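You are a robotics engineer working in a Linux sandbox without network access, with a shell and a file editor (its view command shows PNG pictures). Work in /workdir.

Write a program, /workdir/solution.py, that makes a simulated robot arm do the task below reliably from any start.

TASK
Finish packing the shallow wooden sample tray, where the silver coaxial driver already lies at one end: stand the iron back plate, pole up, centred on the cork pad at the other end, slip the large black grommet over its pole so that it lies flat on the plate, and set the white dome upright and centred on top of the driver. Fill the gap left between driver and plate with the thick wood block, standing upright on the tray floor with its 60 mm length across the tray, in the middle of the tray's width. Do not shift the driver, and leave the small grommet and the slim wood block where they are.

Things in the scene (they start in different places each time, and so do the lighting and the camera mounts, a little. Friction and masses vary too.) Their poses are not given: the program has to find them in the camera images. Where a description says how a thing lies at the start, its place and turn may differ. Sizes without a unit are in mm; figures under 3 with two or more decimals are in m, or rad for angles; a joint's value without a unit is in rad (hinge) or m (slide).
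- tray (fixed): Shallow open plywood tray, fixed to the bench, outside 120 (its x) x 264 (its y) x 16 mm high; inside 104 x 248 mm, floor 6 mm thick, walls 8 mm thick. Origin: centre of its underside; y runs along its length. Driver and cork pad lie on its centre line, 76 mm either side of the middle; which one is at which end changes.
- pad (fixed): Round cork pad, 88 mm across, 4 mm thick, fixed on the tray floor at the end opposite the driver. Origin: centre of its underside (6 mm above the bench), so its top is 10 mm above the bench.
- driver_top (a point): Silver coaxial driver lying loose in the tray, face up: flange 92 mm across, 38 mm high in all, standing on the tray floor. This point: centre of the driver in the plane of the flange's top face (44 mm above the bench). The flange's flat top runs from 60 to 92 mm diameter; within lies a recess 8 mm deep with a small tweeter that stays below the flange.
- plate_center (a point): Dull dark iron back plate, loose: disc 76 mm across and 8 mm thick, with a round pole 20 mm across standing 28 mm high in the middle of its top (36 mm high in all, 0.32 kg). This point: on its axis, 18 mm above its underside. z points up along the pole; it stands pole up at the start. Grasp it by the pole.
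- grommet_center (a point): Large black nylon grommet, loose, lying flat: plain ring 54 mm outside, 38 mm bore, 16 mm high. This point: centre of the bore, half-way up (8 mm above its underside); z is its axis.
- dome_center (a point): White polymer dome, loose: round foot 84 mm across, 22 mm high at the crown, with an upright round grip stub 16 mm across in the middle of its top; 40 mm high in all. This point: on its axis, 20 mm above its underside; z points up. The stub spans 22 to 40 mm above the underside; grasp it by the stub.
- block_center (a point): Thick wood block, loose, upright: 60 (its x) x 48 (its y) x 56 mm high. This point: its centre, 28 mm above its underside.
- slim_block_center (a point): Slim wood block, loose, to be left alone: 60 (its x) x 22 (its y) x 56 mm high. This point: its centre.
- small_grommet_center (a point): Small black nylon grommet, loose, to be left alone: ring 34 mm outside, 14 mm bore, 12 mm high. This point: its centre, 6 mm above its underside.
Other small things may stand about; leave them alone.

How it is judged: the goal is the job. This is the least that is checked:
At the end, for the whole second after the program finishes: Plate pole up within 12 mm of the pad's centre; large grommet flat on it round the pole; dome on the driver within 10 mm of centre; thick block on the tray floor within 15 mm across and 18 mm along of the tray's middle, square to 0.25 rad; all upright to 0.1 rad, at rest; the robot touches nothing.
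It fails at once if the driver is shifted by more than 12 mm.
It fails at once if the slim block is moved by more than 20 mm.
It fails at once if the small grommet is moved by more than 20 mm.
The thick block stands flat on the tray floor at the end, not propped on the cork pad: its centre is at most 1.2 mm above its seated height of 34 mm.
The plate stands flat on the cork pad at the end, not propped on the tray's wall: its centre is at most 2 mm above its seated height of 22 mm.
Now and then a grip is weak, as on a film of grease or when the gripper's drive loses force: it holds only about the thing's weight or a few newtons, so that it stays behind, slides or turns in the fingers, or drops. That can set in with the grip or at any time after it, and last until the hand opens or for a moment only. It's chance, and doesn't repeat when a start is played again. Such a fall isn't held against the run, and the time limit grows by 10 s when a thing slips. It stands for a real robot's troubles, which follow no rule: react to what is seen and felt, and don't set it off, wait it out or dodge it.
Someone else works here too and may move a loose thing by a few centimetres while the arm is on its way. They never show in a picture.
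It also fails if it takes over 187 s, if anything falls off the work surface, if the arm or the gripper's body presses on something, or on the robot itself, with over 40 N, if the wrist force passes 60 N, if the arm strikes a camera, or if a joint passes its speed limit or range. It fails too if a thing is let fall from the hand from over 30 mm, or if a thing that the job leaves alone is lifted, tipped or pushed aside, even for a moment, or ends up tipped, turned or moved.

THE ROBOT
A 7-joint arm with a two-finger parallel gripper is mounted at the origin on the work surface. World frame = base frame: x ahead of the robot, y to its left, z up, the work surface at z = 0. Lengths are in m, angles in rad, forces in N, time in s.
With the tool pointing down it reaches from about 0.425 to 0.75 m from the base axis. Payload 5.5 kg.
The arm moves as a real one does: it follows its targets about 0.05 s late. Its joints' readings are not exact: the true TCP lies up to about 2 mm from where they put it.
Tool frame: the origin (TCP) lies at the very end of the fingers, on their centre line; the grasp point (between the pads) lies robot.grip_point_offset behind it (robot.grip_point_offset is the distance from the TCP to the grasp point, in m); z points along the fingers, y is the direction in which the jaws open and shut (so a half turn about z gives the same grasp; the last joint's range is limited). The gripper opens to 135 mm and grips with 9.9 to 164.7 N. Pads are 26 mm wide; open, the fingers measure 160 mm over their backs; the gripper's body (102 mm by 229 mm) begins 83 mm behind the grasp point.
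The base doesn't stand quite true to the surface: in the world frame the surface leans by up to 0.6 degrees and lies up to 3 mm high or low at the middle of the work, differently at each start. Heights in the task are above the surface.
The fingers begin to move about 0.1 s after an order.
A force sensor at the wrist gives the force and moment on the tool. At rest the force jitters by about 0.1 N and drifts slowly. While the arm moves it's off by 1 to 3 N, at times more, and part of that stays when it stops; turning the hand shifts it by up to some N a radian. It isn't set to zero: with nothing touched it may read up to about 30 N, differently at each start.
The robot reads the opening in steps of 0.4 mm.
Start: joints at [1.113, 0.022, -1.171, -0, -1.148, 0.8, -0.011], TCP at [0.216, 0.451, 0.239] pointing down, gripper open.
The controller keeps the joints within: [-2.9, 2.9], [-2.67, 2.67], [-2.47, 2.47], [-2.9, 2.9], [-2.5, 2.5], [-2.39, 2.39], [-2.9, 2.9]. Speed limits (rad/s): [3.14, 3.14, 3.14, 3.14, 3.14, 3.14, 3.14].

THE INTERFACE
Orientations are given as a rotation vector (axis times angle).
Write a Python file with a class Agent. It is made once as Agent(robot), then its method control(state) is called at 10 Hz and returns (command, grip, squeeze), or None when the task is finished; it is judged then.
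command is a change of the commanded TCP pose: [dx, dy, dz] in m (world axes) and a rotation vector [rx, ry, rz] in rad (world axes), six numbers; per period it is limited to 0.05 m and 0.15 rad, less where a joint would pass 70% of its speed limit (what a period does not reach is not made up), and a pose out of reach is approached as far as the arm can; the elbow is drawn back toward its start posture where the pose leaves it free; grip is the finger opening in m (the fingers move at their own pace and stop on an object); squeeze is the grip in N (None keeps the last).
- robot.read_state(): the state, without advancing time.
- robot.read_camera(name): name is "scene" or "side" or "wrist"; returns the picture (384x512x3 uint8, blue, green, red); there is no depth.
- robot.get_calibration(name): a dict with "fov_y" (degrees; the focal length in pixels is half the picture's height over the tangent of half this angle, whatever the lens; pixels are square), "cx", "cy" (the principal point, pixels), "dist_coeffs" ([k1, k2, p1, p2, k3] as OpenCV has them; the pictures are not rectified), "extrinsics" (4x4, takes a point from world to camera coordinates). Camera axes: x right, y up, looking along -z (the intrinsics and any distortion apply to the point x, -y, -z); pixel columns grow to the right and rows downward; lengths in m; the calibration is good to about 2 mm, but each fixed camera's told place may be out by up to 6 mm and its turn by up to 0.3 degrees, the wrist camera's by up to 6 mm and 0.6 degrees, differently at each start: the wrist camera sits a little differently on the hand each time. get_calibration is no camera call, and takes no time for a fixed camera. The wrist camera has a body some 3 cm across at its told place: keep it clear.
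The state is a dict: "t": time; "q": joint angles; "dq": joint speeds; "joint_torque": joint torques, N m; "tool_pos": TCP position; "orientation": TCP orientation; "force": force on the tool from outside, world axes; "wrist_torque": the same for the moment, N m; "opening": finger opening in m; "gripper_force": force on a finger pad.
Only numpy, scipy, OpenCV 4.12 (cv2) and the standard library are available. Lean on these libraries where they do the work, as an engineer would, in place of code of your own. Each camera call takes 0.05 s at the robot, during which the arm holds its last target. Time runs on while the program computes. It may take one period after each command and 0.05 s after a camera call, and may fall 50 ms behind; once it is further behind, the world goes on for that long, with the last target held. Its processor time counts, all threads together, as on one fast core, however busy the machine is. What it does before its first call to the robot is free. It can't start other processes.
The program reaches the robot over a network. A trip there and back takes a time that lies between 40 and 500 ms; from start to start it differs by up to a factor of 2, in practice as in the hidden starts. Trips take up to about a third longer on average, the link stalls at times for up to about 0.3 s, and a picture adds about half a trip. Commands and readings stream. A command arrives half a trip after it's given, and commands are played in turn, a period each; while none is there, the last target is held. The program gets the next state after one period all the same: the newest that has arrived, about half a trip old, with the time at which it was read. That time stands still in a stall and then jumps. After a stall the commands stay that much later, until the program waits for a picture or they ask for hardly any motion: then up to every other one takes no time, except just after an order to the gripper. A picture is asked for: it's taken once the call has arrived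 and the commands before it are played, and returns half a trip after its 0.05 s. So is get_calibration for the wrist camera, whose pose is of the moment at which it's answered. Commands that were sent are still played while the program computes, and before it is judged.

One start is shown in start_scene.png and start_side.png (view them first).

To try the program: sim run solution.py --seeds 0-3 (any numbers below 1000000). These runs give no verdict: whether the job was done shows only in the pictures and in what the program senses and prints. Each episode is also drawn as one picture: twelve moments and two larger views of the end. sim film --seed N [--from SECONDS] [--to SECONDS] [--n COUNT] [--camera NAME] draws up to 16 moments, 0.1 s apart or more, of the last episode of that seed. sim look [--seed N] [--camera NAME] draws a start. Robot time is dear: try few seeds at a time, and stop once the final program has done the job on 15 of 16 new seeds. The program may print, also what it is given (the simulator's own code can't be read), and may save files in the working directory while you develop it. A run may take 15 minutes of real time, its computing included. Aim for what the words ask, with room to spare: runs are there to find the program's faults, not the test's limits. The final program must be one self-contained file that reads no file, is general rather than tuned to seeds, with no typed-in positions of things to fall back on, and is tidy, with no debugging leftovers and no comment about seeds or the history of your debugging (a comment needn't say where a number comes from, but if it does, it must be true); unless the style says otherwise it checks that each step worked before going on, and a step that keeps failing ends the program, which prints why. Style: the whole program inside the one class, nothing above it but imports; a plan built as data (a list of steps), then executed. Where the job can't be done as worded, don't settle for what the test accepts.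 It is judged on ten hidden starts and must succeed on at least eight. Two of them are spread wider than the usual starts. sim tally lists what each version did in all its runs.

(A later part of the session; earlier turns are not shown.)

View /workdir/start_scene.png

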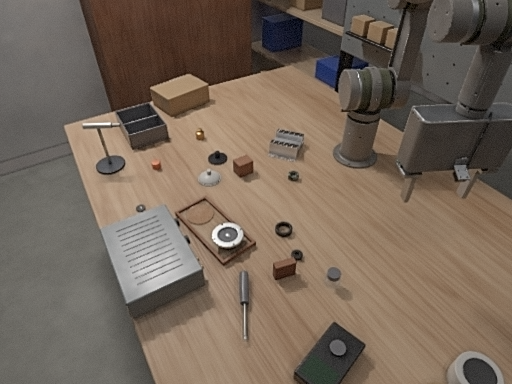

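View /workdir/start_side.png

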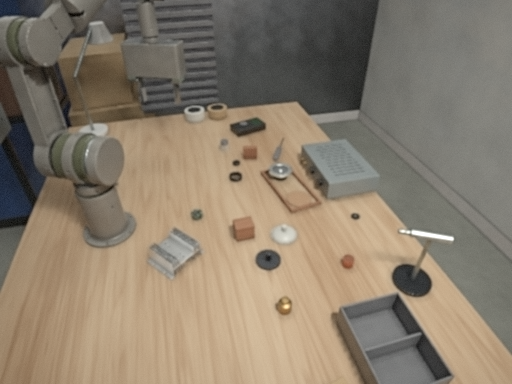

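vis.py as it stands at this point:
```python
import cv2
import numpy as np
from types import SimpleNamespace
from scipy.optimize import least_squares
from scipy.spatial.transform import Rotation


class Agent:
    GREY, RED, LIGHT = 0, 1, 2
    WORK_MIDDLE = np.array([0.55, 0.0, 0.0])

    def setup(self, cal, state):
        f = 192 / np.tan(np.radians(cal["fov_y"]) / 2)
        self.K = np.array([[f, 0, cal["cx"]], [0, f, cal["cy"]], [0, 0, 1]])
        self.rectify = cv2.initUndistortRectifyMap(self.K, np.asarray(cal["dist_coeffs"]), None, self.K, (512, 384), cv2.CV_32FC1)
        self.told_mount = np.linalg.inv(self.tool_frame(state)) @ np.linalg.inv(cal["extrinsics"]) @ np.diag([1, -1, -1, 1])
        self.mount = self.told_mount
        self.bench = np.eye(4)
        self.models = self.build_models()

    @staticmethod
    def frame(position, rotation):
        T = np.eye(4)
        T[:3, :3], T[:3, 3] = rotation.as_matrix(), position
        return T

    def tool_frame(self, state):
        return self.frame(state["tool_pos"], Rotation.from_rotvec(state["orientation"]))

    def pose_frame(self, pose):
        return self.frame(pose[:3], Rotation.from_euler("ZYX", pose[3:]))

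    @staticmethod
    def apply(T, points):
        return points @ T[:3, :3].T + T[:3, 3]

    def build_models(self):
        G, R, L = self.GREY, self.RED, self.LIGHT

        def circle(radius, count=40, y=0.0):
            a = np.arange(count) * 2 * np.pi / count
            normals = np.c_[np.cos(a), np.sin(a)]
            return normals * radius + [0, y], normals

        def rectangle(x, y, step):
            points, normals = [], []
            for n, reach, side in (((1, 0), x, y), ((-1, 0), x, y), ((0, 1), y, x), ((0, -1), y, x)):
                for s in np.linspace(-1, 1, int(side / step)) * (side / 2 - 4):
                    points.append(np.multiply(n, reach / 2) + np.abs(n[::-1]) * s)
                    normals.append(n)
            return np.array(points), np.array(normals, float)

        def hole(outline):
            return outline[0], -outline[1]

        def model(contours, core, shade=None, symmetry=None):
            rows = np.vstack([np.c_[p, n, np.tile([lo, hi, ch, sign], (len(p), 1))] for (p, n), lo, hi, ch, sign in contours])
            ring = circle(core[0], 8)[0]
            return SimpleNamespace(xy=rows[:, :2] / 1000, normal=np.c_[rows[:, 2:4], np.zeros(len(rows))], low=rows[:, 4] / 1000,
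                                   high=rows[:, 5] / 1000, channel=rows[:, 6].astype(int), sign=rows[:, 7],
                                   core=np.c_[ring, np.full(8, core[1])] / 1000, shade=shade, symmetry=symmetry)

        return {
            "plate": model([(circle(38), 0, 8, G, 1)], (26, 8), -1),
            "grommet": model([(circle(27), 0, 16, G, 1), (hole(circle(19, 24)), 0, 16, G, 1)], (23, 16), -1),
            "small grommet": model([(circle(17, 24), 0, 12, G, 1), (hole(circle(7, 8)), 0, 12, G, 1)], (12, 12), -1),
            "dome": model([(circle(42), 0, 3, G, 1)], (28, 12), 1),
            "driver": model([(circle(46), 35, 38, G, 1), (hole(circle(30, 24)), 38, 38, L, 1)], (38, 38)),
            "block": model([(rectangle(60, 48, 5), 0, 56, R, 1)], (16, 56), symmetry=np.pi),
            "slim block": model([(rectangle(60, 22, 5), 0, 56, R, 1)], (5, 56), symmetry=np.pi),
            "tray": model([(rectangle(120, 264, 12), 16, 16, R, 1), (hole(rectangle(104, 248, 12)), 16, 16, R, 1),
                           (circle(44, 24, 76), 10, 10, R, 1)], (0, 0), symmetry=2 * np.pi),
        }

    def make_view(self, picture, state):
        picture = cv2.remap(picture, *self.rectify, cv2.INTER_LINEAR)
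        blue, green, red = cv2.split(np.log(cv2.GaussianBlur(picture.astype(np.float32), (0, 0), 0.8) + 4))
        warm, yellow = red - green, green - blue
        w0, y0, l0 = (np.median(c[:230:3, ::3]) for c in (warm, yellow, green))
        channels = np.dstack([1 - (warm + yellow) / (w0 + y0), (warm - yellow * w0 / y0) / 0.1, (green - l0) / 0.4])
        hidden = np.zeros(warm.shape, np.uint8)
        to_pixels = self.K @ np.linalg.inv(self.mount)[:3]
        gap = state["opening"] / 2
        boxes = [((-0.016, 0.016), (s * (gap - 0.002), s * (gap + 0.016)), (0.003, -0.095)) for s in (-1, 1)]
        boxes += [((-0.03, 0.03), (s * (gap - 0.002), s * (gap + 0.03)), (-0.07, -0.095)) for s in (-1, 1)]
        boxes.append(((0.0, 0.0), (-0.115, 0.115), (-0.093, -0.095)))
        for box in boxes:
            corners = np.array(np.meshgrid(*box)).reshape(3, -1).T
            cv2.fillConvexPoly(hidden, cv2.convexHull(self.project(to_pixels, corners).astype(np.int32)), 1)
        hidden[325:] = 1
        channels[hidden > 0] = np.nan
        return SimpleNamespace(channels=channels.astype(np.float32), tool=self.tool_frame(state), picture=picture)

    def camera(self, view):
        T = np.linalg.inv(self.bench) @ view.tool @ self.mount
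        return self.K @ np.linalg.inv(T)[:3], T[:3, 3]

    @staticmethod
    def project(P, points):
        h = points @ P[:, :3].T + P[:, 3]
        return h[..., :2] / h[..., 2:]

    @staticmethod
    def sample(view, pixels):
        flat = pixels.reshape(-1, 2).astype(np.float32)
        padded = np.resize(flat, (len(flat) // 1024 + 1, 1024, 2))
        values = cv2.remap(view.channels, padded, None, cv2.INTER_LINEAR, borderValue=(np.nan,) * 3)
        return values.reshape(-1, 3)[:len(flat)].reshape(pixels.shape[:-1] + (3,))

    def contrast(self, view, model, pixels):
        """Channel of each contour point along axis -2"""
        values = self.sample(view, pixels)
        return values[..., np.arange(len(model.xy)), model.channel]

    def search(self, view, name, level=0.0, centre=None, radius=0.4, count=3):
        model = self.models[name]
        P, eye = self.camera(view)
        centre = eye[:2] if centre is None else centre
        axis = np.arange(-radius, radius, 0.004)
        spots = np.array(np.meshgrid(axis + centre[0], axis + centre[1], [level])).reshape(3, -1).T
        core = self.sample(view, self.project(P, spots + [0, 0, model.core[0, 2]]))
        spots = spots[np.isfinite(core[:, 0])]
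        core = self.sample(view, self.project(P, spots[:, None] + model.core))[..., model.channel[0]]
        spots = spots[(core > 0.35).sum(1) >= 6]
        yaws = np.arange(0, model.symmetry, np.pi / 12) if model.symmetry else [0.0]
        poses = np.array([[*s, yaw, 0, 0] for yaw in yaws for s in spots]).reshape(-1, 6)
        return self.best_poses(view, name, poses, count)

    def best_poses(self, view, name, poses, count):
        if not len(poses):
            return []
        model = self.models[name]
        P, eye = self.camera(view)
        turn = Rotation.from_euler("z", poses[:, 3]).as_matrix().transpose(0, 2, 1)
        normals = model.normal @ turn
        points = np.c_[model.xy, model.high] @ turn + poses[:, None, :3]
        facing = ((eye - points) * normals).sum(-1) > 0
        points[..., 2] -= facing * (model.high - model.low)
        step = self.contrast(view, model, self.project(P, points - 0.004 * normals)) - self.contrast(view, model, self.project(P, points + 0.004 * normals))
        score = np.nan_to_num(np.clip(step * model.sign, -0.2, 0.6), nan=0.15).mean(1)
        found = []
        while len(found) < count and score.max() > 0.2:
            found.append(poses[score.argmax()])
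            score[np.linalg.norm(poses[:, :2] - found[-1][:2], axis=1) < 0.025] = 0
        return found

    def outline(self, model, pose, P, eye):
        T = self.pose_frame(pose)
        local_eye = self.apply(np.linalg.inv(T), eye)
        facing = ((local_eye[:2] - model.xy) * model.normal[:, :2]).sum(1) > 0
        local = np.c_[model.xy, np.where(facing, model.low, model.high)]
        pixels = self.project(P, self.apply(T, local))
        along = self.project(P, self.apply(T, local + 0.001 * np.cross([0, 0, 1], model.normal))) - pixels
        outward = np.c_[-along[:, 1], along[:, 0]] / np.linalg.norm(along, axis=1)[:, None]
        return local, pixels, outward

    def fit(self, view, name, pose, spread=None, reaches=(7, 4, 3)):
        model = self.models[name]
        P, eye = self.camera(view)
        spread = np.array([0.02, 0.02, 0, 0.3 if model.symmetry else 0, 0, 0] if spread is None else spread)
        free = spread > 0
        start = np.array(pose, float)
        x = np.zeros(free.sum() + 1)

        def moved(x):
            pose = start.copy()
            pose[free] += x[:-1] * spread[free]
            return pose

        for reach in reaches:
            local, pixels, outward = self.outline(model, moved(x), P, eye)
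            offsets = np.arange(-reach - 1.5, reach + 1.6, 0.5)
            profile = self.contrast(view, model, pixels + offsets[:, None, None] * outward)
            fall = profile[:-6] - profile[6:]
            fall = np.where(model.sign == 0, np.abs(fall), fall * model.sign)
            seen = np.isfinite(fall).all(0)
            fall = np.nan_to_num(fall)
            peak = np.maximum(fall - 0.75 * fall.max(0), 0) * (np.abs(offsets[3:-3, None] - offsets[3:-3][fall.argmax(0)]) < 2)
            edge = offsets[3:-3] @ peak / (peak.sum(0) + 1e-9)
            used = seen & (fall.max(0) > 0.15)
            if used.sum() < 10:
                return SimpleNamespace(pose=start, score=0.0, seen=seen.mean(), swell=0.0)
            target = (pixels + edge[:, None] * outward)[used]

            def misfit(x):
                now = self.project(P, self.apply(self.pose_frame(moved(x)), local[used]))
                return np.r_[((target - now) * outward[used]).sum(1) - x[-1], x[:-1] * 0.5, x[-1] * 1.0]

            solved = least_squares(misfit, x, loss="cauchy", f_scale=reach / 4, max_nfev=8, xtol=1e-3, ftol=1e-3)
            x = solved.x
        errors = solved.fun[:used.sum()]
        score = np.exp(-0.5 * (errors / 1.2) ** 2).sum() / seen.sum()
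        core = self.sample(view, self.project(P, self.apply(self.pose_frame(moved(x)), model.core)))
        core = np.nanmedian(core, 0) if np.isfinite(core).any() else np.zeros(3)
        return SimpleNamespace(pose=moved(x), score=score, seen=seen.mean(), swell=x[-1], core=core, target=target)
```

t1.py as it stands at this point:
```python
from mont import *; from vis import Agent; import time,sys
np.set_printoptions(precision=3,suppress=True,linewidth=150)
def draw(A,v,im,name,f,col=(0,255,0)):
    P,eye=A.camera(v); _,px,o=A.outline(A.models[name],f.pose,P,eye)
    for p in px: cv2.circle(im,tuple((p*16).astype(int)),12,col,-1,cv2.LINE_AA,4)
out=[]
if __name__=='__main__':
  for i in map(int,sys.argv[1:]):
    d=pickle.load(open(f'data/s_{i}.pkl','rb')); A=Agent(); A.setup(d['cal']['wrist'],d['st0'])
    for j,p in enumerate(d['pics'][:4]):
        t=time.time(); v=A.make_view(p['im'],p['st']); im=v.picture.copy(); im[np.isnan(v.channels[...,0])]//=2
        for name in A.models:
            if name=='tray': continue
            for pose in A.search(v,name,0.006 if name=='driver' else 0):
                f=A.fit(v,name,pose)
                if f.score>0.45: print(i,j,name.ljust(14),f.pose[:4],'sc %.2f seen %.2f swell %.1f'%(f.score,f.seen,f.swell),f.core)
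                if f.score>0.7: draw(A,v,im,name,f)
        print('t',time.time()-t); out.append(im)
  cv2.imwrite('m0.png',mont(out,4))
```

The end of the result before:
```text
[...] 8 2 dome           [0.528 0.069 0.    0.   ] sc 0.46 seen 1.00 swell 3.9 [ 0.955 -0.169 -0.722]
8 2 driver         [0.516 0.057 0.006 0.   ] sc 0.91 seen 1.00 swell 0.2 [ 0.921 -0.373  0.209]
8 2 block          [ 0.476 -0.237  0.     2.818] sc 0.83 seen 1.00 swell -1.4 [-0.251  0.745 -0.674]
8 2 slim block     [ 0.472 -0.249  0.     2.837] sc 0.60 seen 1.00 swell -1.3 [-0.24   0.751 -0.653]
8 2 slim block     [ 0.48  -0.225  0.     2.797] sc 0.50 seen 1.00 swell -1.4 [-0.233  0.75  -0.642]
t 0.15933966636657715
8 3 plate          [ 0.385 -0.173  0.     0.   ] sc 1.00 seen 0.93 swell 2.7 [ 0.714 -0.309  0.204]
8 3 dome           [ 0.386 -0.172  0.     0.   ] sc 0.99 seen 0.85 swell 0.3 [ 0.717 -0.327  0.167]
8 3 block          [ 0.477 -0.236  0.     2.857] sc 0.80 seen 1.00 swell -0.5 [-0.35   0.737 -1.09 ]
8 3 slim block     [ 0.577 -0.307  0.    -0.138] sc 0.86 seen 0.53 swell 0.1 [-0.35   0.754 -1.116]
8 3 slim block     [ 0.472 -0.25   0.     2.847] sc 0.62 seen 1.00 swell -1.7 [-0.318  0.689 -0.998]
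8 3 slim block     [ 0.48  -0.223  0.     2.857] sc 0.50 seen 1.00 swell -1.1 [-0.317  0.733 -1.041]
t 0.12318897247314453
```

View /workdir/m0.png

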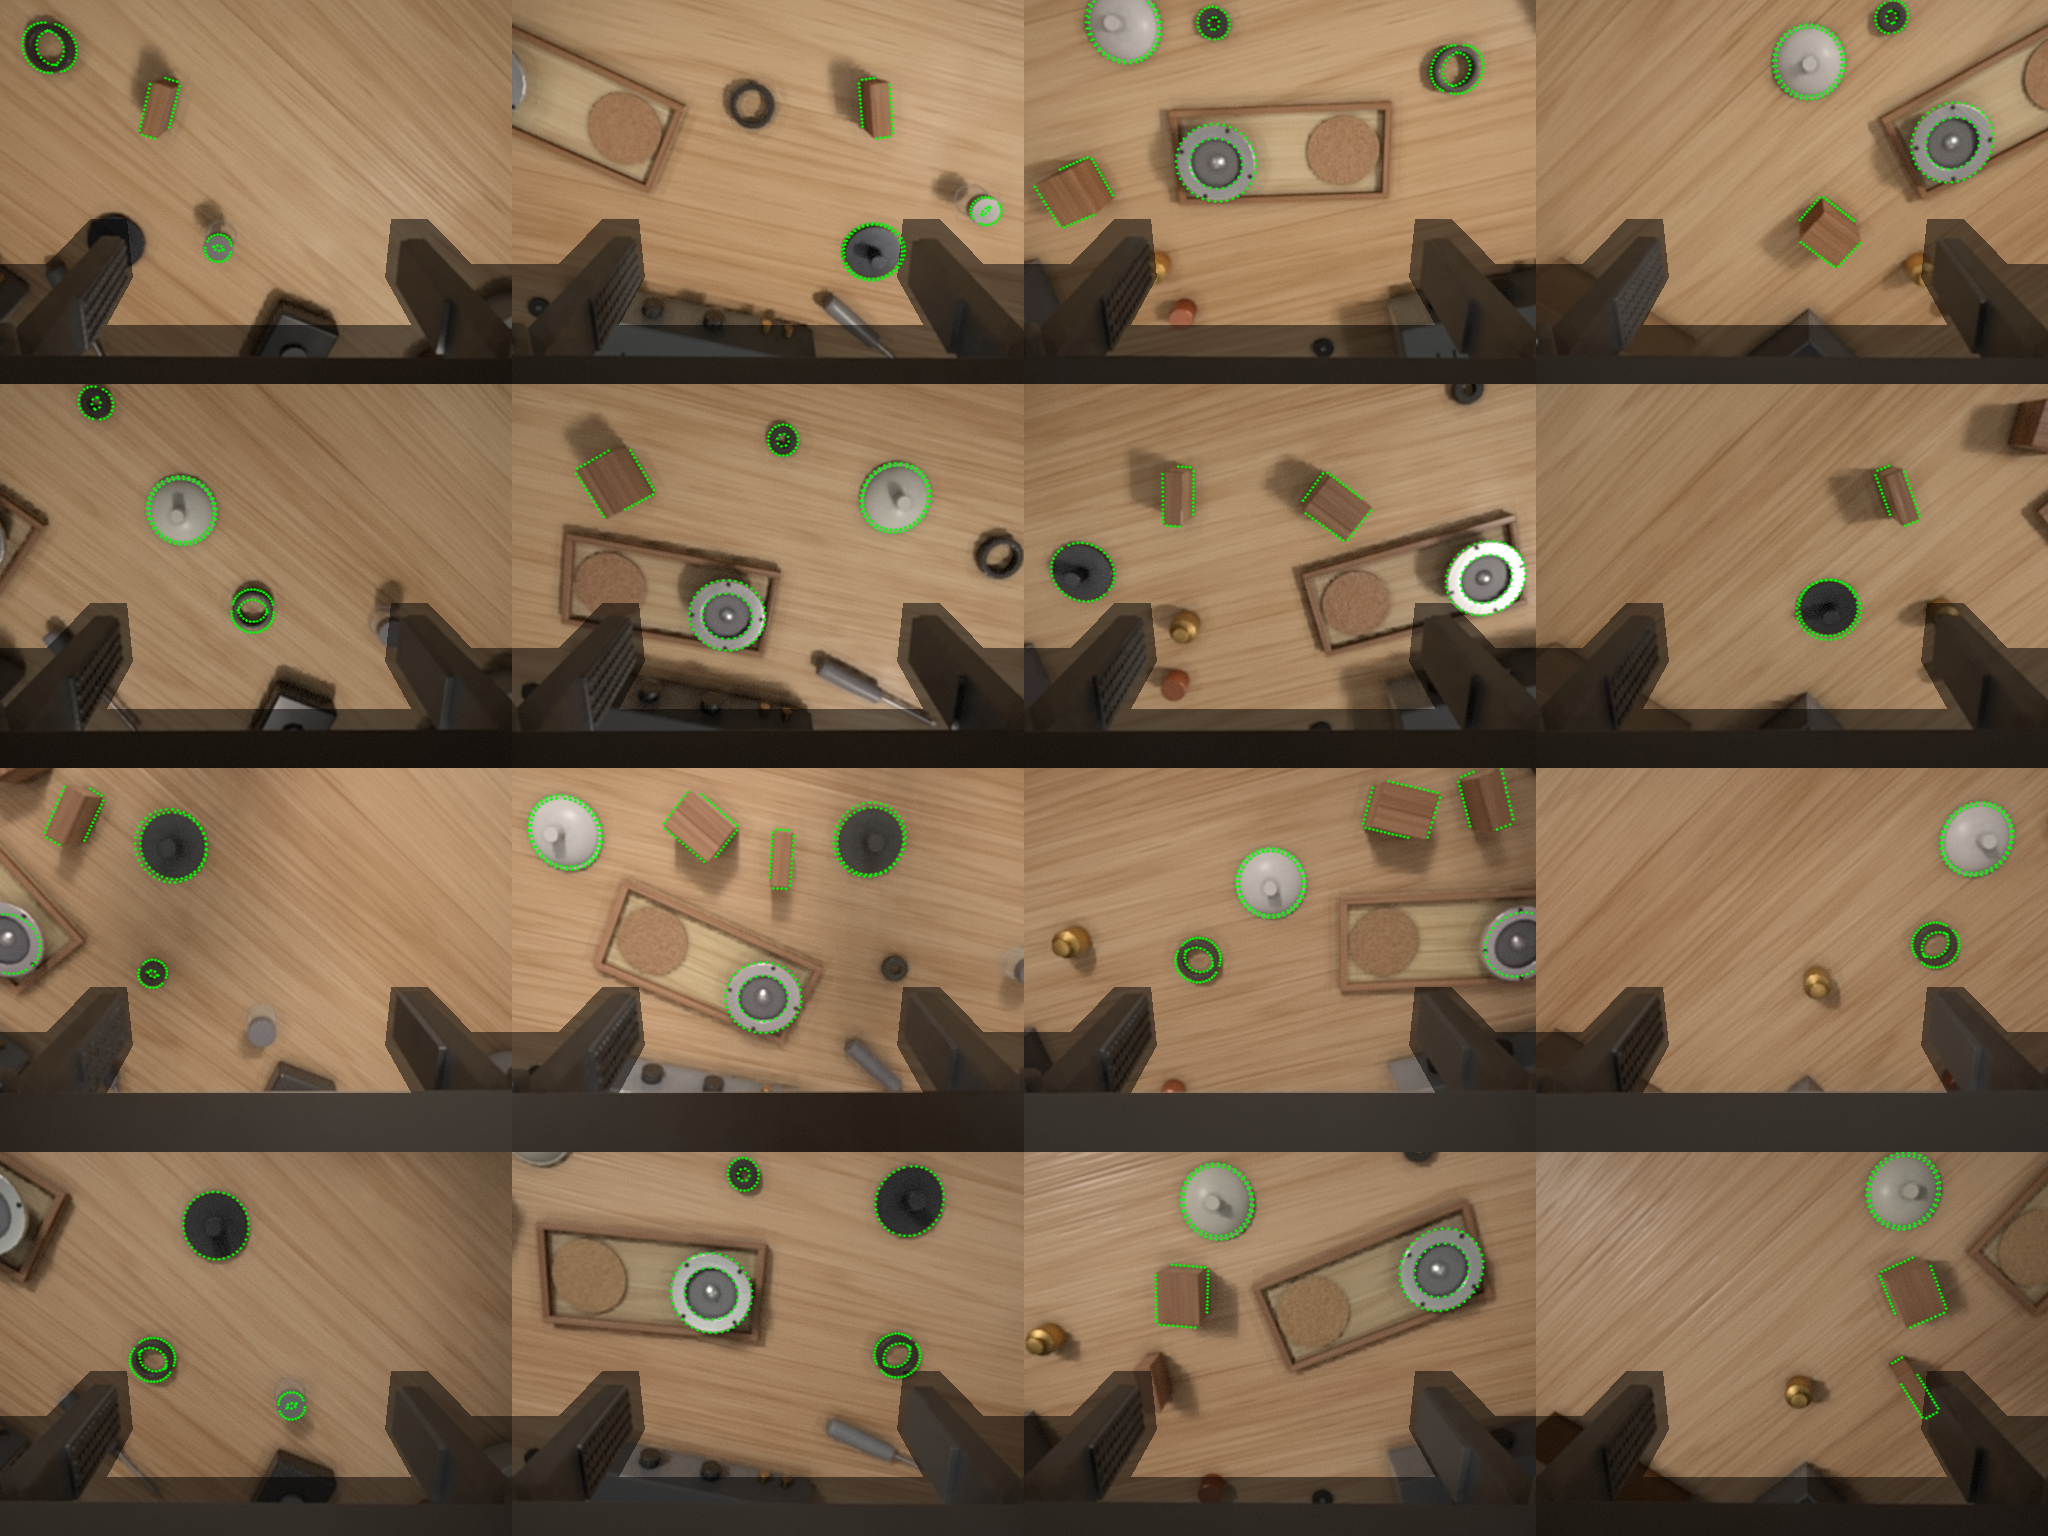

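```bash
cd /workdir; python3 - <<'E'
s=open('vis.py').read()
s=s.replace('''        blue, green, red = cv2.split(np.log(cv2.GaussianBlur(picture.astype(np.float32), (0, 0), 0.8) + 4))
        warm, yellow = red - green, green - blue
        w0, y0, l0 = (np.median(c[:230:3, ::3]) for c in (warm, yellow, green))
        channels = np.dstack([1 - (warm + yellow) / (w0 + y0), (warm - yellow * w0 / y0) / 0.1, (green - l0) / 0.4])
''','''        blue, green, red = cv2.split(cv2.GaussianBlur(picture.astype(np.float32), (0, 0), 0.8) + 4)
        warm, yellow, colour = np.log(red / green), np.log(green / blue), (red - blue) / np.sqrt(green)
        w0, y0, c0, g0 = (np.median(c[:230:3, ::3]) for c in (warm, yellow, colour, green))
        channels = np.dstack([1 - colour / c0, (warm - yellow * w0 / y0) / 0.1, np.log(green / g0) / 0.4])
''')
s=s.replace('''        boxes += [((-0.03, 0.03), (s * (gap - 0.002), s * (gap + 0.03)), (-0.07, -0.095)) for s in (-1, 1)]
        boxes.append(((0.0, 0.0), (-0.115, 0.115), (-0.093, -0.095)))
''','').replace('hidden[325:]','hidden[320:]')
s+='''
    def calibrate(self, sightings):
        """sightings: (view, landmark index, pixel)"""
        pass
'''
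open('vis.py','w').write(s)
E
cat > t2.py <<'E'
from t1 import *
from scipy.optimize import least_squares
from scipy.spatial.transform import Rotation
def ok(A,name,f):
    m=A.models[name]
    if f.score<0.65 or f.seen<0.6: return False
    if m.shade and m.shade*(f.core[2]+0.3)<0: return False
    return -2.2<f.swell<1.5
for i in map(int,sys.argv[1:]):
    d=pickle.load(open(f'data/s_{i}.pkl','rb')); A=Agent(); A.setup(d['cal']['wrist'],d['st0'])
    V=[A.make_view(p['im'],p['st']) for p in d['pics']]
    P={}
    for name in A.models:
        if name=='tray': continue
        c=[(f.score*f.seen,j,f) for j,v in enumerate(V[:4]) for pose in A.search(v,name,0.006 if name=='driver' else 0) for f in [A.fit(v,name,pose)] if ok(A,name,f)]
        print(i,name,[(j,round(f.score,2),round(f.swell,1),round(float(f.core[0]),2),f.pose[:2].round(2).tolist()) for s,j,f in c].__repr__().replace('np.float64',''))
        if c: s,j,f=max(c,key=lambda t:t[0]); P[name]=f.pose
        if name=='driver':
            best=[]
            for s,j,f in c:
              yaws=np.arange(0,2*np.pi,0.03)
              poses=np.c_[f.pose[0]-0.076*np.sin(yaws),f.pose[1]+0.076*np.cos(yaws),0*yaws,yaws,0*yaws,0*yaws]
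              for pose in A.best_poses(V[j],'tray',poses,1):
                g=A.fit(V[j],'tray',pose); print('   tray',j,g.pose[:4],g.score,g.seen,g.swell); best.append(g)
            P['tray']=max(best,key=lambda g:g.score*g.seen).pose
    marks={n:[[0,0,A.models[n].high.max()*(0.7 if 'grommet' in n else 1)]] for n in P}; marks['tray']=[[0,0.08,0.016],[0,-0.08,0.016]]
    for it in range(2):
        obs=[]; X0=[]
        for n in P:
            base=len(X0); X0+=list(A.apply(A.pose_frame(P[n]),np.array(marks[n])))
            for j,v in enumerate(V):
                f=A.fit(v,n,P[n],reaches=(14,7,4,3) if it==0 else (5,3))
                if f.score>0.6 and f.seen>0.6:
                    px=A.project(A.camera(v)[0],A.apply(A.pose_frame(f.pose),np.array(marks[n])))
                    for k,q in enumerate(px): obs.append((j,base+k,q,n))
        X0=np.array(X0); J=np.array([o[0] for o in obs]); K=np.array([o[1] for o in obs]); U=np.array([o[2] for o in obs])
        sig=np.r_[[0.0035]*3,[0.006]*3,0.0025,0.006,0.006]
        def setp(x):
            c=x[:9]*sig
            A.mount=A.told_mount@A.frame(c[:3],Rotation.from_rotvec(c[3:6]))
            r=Rotation.from_rotvec([c[7],c[8],0]); A.bench=A.frame(A.WORK_MIDDLE-r.apply(A.WORK_MIDDLE)+[0,0,c[6]],r)
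            return X0+np.c_[x[9:].reshape(-1,2)*0.01,np.zeros(len(X0))]
        def res(x):
            X=setp(x); Ps=np.array([A.camera(v)[0] for v in V])[J]
            h=np.einsum('nij,nj->ni',Ps,np.c_[X[K],np.ones(len(K))])
            return np.r_[(h[:,:2]/h[:,2:]-U).ravel()/0.8,x[:9]]
        t=time.time(); r=least_squares(res,np.zeros(9+2*len(X0)),loss='soft_l1',f_scale=1.5,ftol=1e-4); X=setp(r.x)
        k=0
        for n in P: P[n][:2]+=(X-X0)[k:k+len(marks[n]),:2].mean(0); k+=len(marks[n])
        cov=np.linalg.inv(r.jac.T@r.jac)
        print(' obs',len(obs),'rms',np.sqrt((r.fun[:-9]**2).mean())*.8,'x',r.x[:9]*sig*1000,'sd',np.sqrt(np.diag(cov))[:9]*sig*1000,round(time.time()-t,2))
    print(' bench z at touch',A.apply(A.bench,np.array([0.216,0.451,0]))[2])
    for j in (1,4,5,6):
        v=V[j]; im=v.picture.copy()
        for n in P:
            f=A.fit(v,n,P[n]); f.pose=P[n]; draw(A,v,im,n,f)
        out.append(im)
cv2.imwrite('m0.png',mont(out[:16],4))
E
OMP_NUM_THREADS=1 python3 t2.py 2 3 4 7 5 6 8
```

View /workdir/m0.png

```text
2 plate [(1, (0.96), (-1.5), 1.02, [0.62, 0.29])]
2 grommet [(0, (0.85), (-2.2), 0.64, [0.47, 0.09]), (1, (0.83), (-0.7), 0.67, [0.47, 0.09]), (2, (0.9), (-1.9), 0.63, [0.47, 0.09])]
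2 small grommet [(0, (0.7), (0.0), 0.84, [0.54, 0.4]), (2, (0.79), (-1.9), 0.78, [0.36, -0.17]), (3, (0.81), (-1.9), 0.78, [0.36, -0.17])]
2 dome [(2, (0.99), (-0.1), 0.77, [0.33, -0.27]), (3, (1.0), (0.2), 0.77, [0.33, -0.27])]
2 driver [(2, (0.89), (-0.0), 0.89, [0.51, -0.2]), (3, (0.89), (-0.0), 0.89, [0.51, -0.21])]
   tray 2 [ 0.521 -0.128  0.     6.084] 0.8359328829781734 1.0 -0.07511953823105079
   tray 3 [ 0.521 -0.13   0.     6.084] 0.8940446511517747 0.5833333333333334 0.1874698885745639
2 block [(2, (0.85), (-1.1), -0.22, [0.5, -0.38]), (3, (0.8), (-0.7), -0.23, [0.5, -0.38])]
2 slim block [(0, (0.88), (-0.7), -0.2, [0.43, 0.23]), (1, (0.94), (-1.1), -0.18, [0.44, 0.23])]
 obs 25 rms 0.4145948265422331 x [-0.66  -4.535 -0.066 -0.994 -5.108  0.295  0.486  7.889  2.168] sd [1.31  1.368 1.472 2.951 2.786 1.532 1.267 4.072 5.14 ] 0.03
 obs 25 rms 0.43908401891862714 x [-0.951 -4.18   0.071  0.401 -4.115  0.057 -0.038  6.773  8.561] sd [1.309 1.358 1.429 2.9   2.821 1.512 1.252 4.008 7.   ] 0.04
 bench z at touch 0.00587553114441434
3 plate [(2, (0.94), (-2.0), 0.97, [0.51, -0.39]), (3, (0.95), (-1.9), 0.98, [0.5, -0.38])]
3 grommet [(0, (0.88), (-1.7), 0.62, [0.48, 0.41])]
3 small grommet [(1, (0.78), (-1.6), 0.79, [0.41, 0.11])]
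3 dome [(0, (1.0), (0.5), 0.73, [0.44, 0.26]), (1, (0.99), (0.3), 0.74, [0.44, 0.26])]
3 driver [(1, (0.92), (0.1), 0.87, [0.62, 0.1]), (2, (0.96), (0.2), 0.9, [0.62, 0.1])]
   tray 1 [0.626 0.02  0.    3.188] 0.8135995123113763 0.8611111111111112 0.5143611871907707
   tray 2 [0.624 0.02  0.    3.187] 0.7656887829208134 0.9166666666666666 0.6232345515703127
3 block [(1, (0.77), (-1.5), -0.07, [0.5, -0.06]), (2, (0.91), (-1.5), -0.02, [0.49, -0.06])]
3 slim block [(2, (0.81), (-1.3), -0.05, [0.44, -0.23]), (3, (0.88), (-1.2), 0.05, [0.44, -0.23])]
 obs 27 rms 0.24705392093549025 x [-0.528 -0.625  3.943  1.978  1.815  5.83  -2.305  4.984  3.122] sd [0.792 1.121 1.2   2.224 1.908 1.628 1.081 3.919 4.546] 0.03
 obs 28 rms 0.34681066571030783 x [-0.726 -0.568  3.897  2.286  2.43   5.281 -2.007  7.895  3.712] sd [0.796 1.125 1.19  2.25  1.928 1.599 1.076 3.909 4.793] 0.03
 bench z at touch 0.002793158241438466
4 plate [(0, (0.98), (-1.4), 0.95, [0.4, 0.22]), (1, (0.96), (-1.5), 0.85, [0.4, 0.22])]
4 grommet [(2, (0.82), (-1.7), 0.57, [0.54, -0.24]), (3, (0.86), (-1.9), 0.49, [0.54, -0.24])]
4 small grommet [(0, (0.7), (0.3), 0.86, [0.52, 0.46])]
4 dome [(1, (0.99), (0.4), 0.78, [0.48, -0.13]), (2, (1.0), (0.5), 0.77, [0.47, -0.13]), (3, (0.99), (0.3), 0.78, [0.47, -0.13])]
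4 driver [(1, (0.92), (-0.2), 0.82, [0.61, 0.14])]
   tray 1 [0.595 0.065 0.    2.945] 0.7952488501139474 0.9930555555555556 0.5084550721363885
4 block [(1, (0.89), (-0.8), -0.14, [0.43, 0.03]), (2, (0.85), (-0.7), -0.14, [0.43, 0.03])]
4 slim block [(0, (0.87), (-1.5), -0.08, [0.44, 0.12]), (1, (0.93), (-0.9), -0.14, [0.44, 0.12]), (2, (0.76), (-2.1), -0.05, [0.44, 0.12])]
 obs 32 rms 0.35983640837556985 x [-0.144  2.655 -0.932  4.22  -1.821 11.452  1.883 -4.66   8.926] sd [0.734 0.944 0.919 2.095 1.775 1.413 0.861 3.89  5.451] 0.04
 obs 32 rms 0.3581645974382073 x [-0.85   2.879 -0.967  4.744 -0.269 12.041  1.603 -6.7    9.826] sd [0.743 0.949 0.93  2.102 1.788 1.375 0.871 4.069 5.637] 0.05
 bench z at touch 0.0018633178539825485
7 plate [(1, (0.94), (-1.8), 1.02, [0.46, -0.13]), (2, (0.97), (-1.1), 1.02, [0.45, -0.13]), (3, (0.97), (-1.1), 1.02, [0.45, -0.13])]
7 grommet [(1, (0.82), (-2.0), 0.52, [0.62, 0.3])]
7 small grommet [(0, (0.83), (-1.8), 0.8, [0.44, 0.24]), (0, (0.7), (0.4), 0.94, [0.51, 0.45]), (1, (0.84), (-1.9), 0.82, [0.43, 0.24])]
7 dome [(1, (0.99), (0.7), 0.83, [0.5, 0.01]), (2, (1.0), (0.8), 0.83, [0.5, 0.01])]
7 driver [(1, (0.91), (0.5), 0.99, [0.65, 0.15])]
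   tray 1 [0.638 0.071 0.    3.011] 0.610587183065934 0.8611111111111112 0.9221154432564135
7 block [(0, (0.85), (-1.3), 0.02, [0.41, 0.13]), (1, (0.97), (-0.6), -0.05, [0.4, 0.13])]
7 slim block [(3, (0.76), (-0.3), 0.03, [0.57, -0.36])]
 obs 26 rms 0.43812316492074255 x [ 0.077 -1.826  3.391  4.427 -1.107 11.678  0.18   0.061  3.316] sd [1.01  1.218 1.209 2.428 2.286 1.517 1.106 3.742 4.64 ] 0.04
 obs 28 rms 0.5079843244456854 x [ 0.285 -1.467  3.763  4.572 -1.226 11.78  -0.484 -0.787 11.782] sd [0.911 1.173 1.203 2.316 2.162 1.533 1.055 3.753 5.381] 0.04
 bench z at touch 0.0030966597430203396
5 plate [(2, (0.97), (-1.7), 0.96, [0.39, -0.16]), (3, (0.97), (-1.9), 0.96, [0.39, -0.16])]
5 grommet [(0, (0.79), (-2.1), 0.48, [0.55, 0.41])]
5 small grommet [(0, (0.89), (-2.2), 0.74, [0.48, 0.22]), (0, (0.67), (0.1), 0.86, [0.49, 0.38]), (1, (0.82), (-2.0), 0.74, [0.48, 0.22]), (1, (0.69), (-0.1), 0.84, [0.48, 0.4])]
5 dome [(2, (1.0), (0.0), 0.77, [0.6, -0.31]), (3, (0.99), (0.1), 0.74, [0.6, -0.31])]
5 driver [(1, (0.93), (-0.1), 0.89, [0.56, 0.08]), (2, (0.89), (-0.1), 0.89, [0.56, 0.08])]
   tray 1 [0.552 0.002 0.    3.033] 0.7046950282126164 1.0 0.16740910414456492
   tray 2 [0.553 0.003 0.    3.037] 0.7618710989020876 1.0 0.14023193798778638
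5 block [(1, (0.89), (-0.6), -0.19, [0.42, -0.04]), (2, (0.93), (-1.1), -0.14, [0.42, -0.04])]
5 slim block [(0, (0.77), (-1.2), -0.02, [0.43, 0.08]), (1, (0.92), (-0.4), -0.18, [0.43, 0.08]), (2, (0.83), (-1.6), -0.01, [0.43, 0.08]), (2, (0.67), (-1.5), -0.14, [0.43, -0.05]), (3, (0.73), (-0.0), -0.2, [0.5, -0.09])]
 obs 30 rms 0.5026370270525049 x [-1.624  3.68   1.264 -0.771 -1.863  0.048 -1.962  9.379 -0.328] sd [0.815 0.944 1.085 2.276 2.019 1.419 0.946 4.356 4.887] 0.03
 obs 35 rms 0.5074622404353984 x [-1.647  3.855  1.609 -0.803 -1.95   0.486 -2.428  9.863  4.121] sd [0.706 0.893 0.894 2.025 1.783 1.427 0.858 3.981 5.047] 0.04
 bench z at touch 0.0033960283562252873
6 plate [(2, (0.97), (-0.8), 0.93, [0.4, -0.15]), (3, (0.93), (-1.6), 0.94, [0.4, -0.15])]
6 grommet [(0, (0.94), (-1.1), 0.67, [0.4, 0.27]), (1, (0.83), (-1.8), 0.6, [0.4, 0.28])]
6 small grommet [(0, (0.71), (0.8), 0.9, [0.49, 0.41]), (2, (0.87), (-2.2), 0.71, [0.58, -0.28]), (3, (0.88), (-2.1), 0.69, [0.58, -0.28])]
6 dome [(0, (0.99), (0.7), 0.73, [0.5, 0.31]), (1, (0.99), (0.6), 0.72, [0.5, 0.31])]
6 driver [(1, (0.93), (0.2), 0.83, [0.61, 0.03]), (2, (0.94), (-0.1), 0.84, [0.61, 0.03])]
   tray 1 [0.612 0.108 0.    6.23 ] 0.6306818031032648 0.9583333333333334 0.6750096746641363
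   tray 2 [0.61  0.109 0.    6.23 ] 0.7037622910942708 0.5416666666666666 0.39741556560578867
6 block [(0, (0.65), (0.1), -0.18, [0.44, 0.19]), (1, (0.7), (-0.5), -0.24, [0.44, 0.19])]
6 slim block [(1, (0.68), (-0.5), -0.27, [0.4, -0.06]), (2, (0.81), (-0.2), -0.25, [0.4, -0.05])]
 obs 21 rms 0.38393462104360987 x [-2.059 -2.246  5.807 -0.253  0.067  6.072  1.263  4.445 -0.423] sd [1.043 1.323 1.576 3.234 2.734 1.953 1.255 4.396 5.358] 0.04
Traceback (most recent call last):
  File "/workdir/t2.py", line 50, in <module>
    cov=np.linalg.inv(r.jac.T@r.jac)
numpy.linalg.LinAlgError: Singular matrix
```

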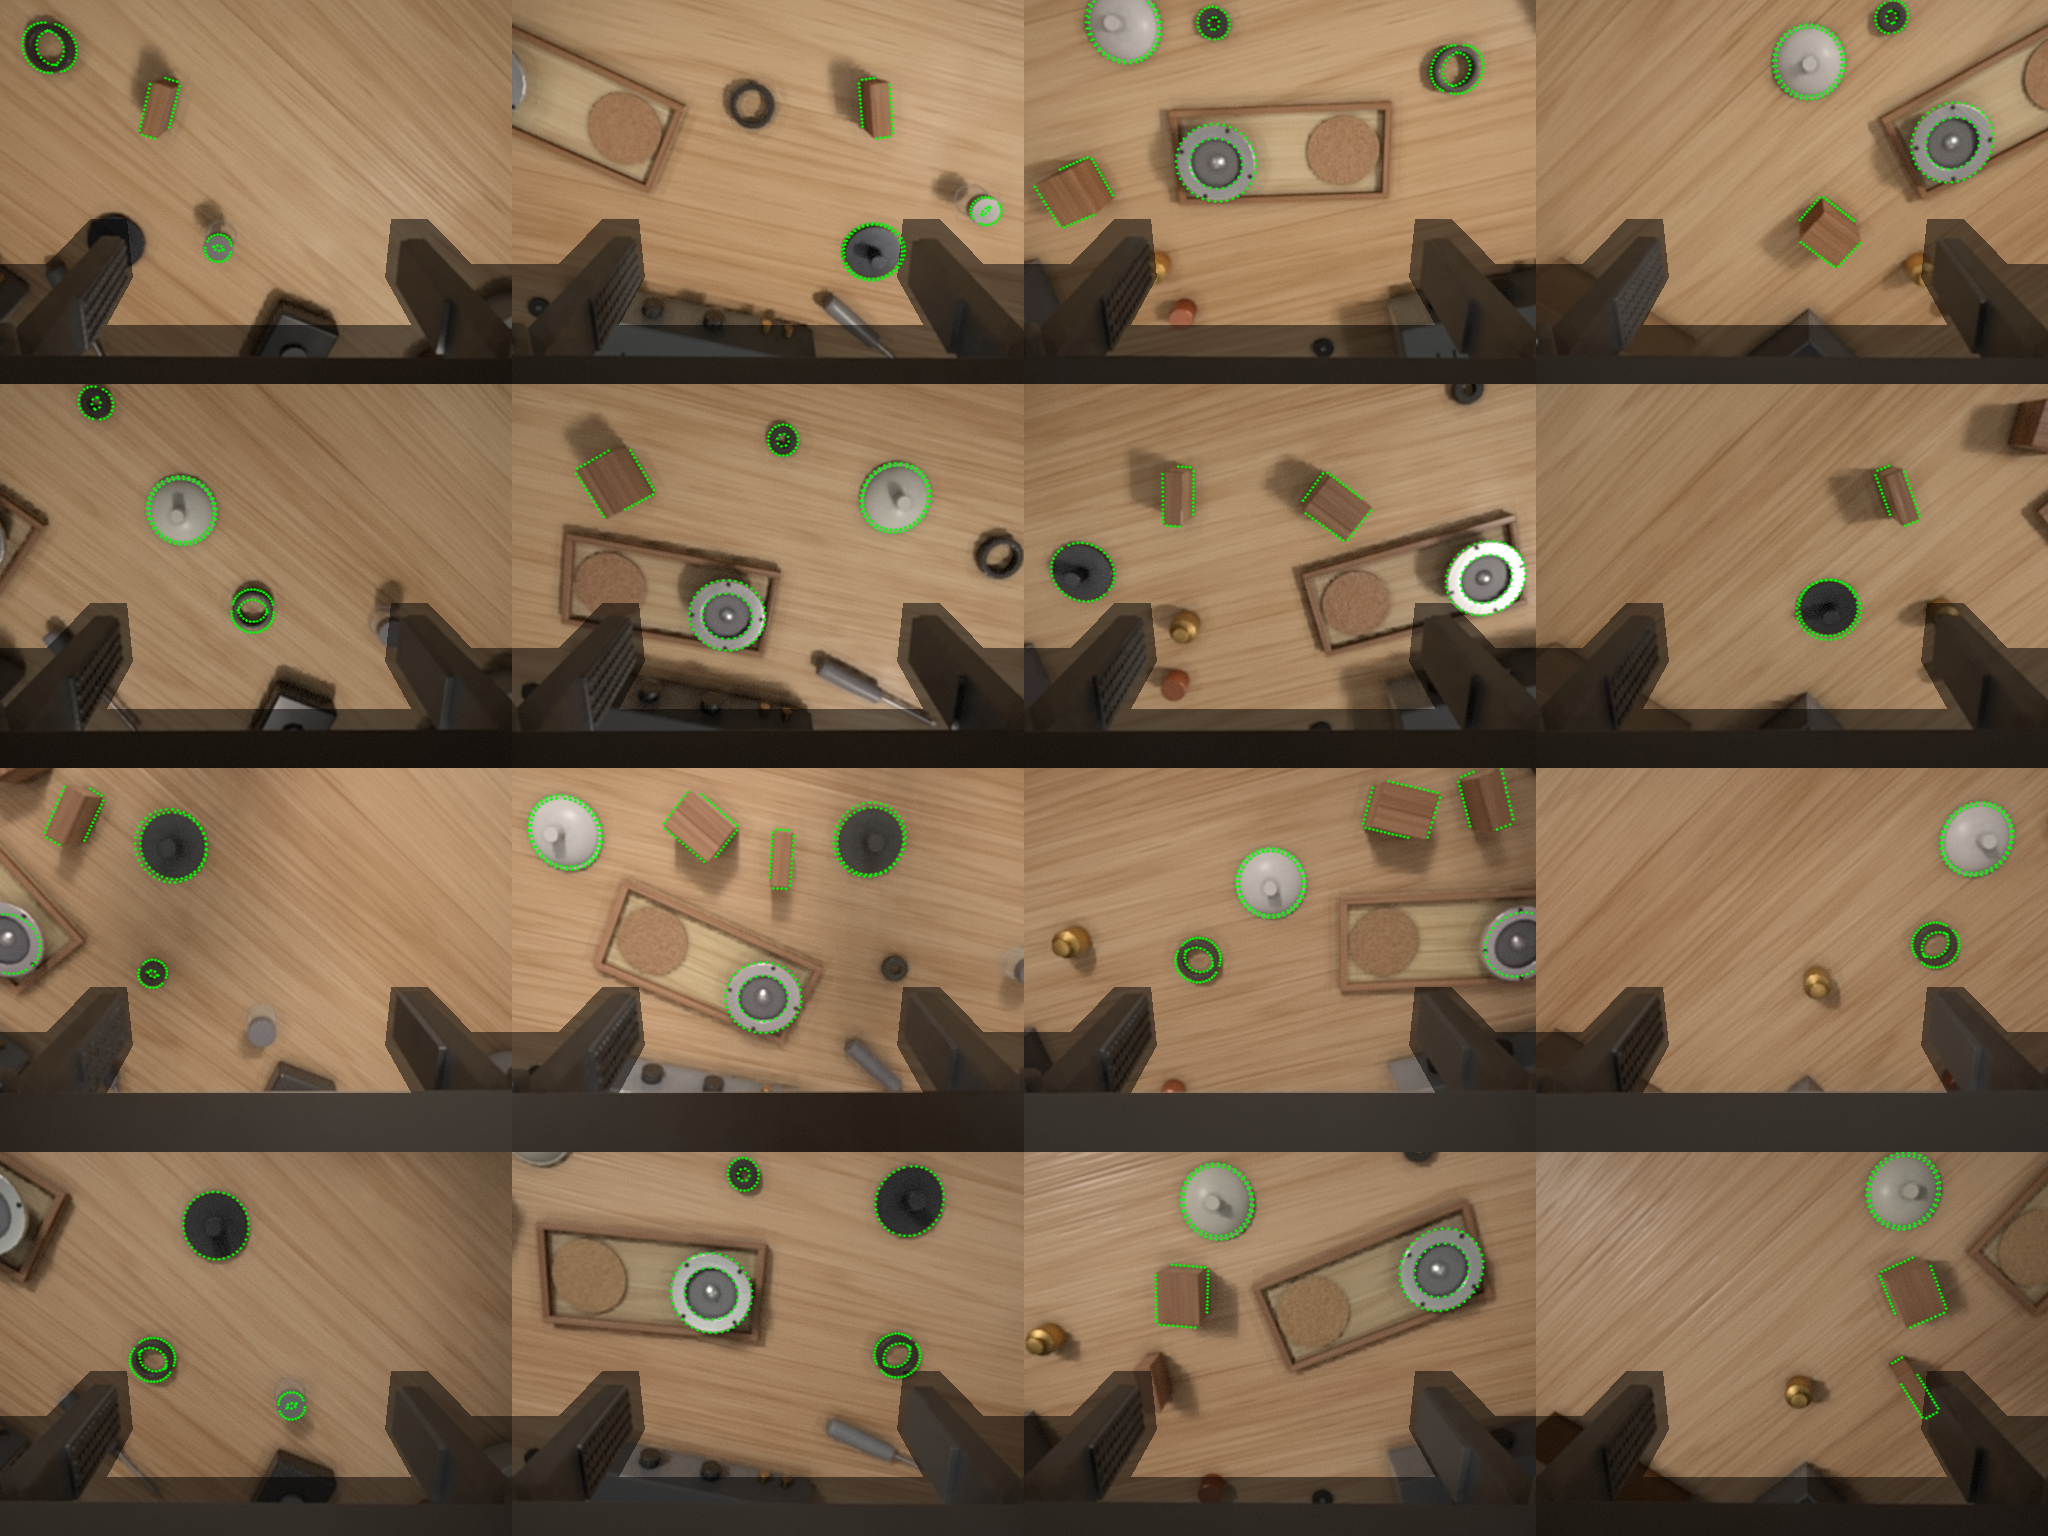

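```bash
cd /workdir; cat > t3.py <<'E'
from t1 import *
def crop(A,v,name,f,h=60,z=4):
    P,eye=A.camera(v); _,px,o=A.outline(A.models[name],f.pose,P,eye); c=px.mean(0); z=240/h
    M=np.array([[z,0,240-z*c[0]],[0,z,240-z*c[1]]])
    a=cv2.warpAffine(v.picture,M,(480,480),flags=cv2.INTER_CUBIC)
    ch=np.nan_to_num(v.channels[...,A.models[name].channel[0]])
    b=cv2.cvtColor(cv2.warpAffine(np.clip(60+ch*150,0,255).astype(np.uint8),M,(480,480),flags=cv2.INTER_CUBIC),cv2.COLOR_GRAY2BGR)
    for im in (a,b):
        for p in px: cv2.circle(im,tuple(((p-c)*z+240).astype(int)),2,(0,255,0),-1)
        for p in getattr(f,'target',[]): cv2.circle(im,tuple(((p-c)*z+240).astype(int)),1,(0,0,255),-1)
    cv2.putText(a,'%s %.2f sw %.1f seen %.2f'%(name,f.score,f.swell,f.seen),(5,20),0,0.6,(255,255,255),2)
    return [a,b]
if __name__=='__main__':
  for i,j,name,pose in [(6,0,'block',None),(6,1,'block',None),(7,1,'tray',[0.638,0.071,0,3.011,0,0]),(6,1,'tray',[0.612,0.108,0,6.23,0,0]),(4,3,'grommet',None),(2,5,'grommet',[0.47,0.093,0,0,0,0])]:
    d=pickle.load(open(f'data/s_{i}.pkl','rb')); A=Agent(); A.setup(d['cal']['wrist'],d['st0'])
    v=A.make_view(d['pics'][j]['im'],d['pics'][j]['st'])
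    f=max([A.fit(v,name,p) for p in ([pose] if pose else A.search(v,name))],key=lambda f:f.score)
    out+=crop(A,v,name,f,120 if name=='tray' else 50)
  cv2.imwrite('m0.png',mont(out,4))
E
python3 t3.py
```

View /workdir/m0.png

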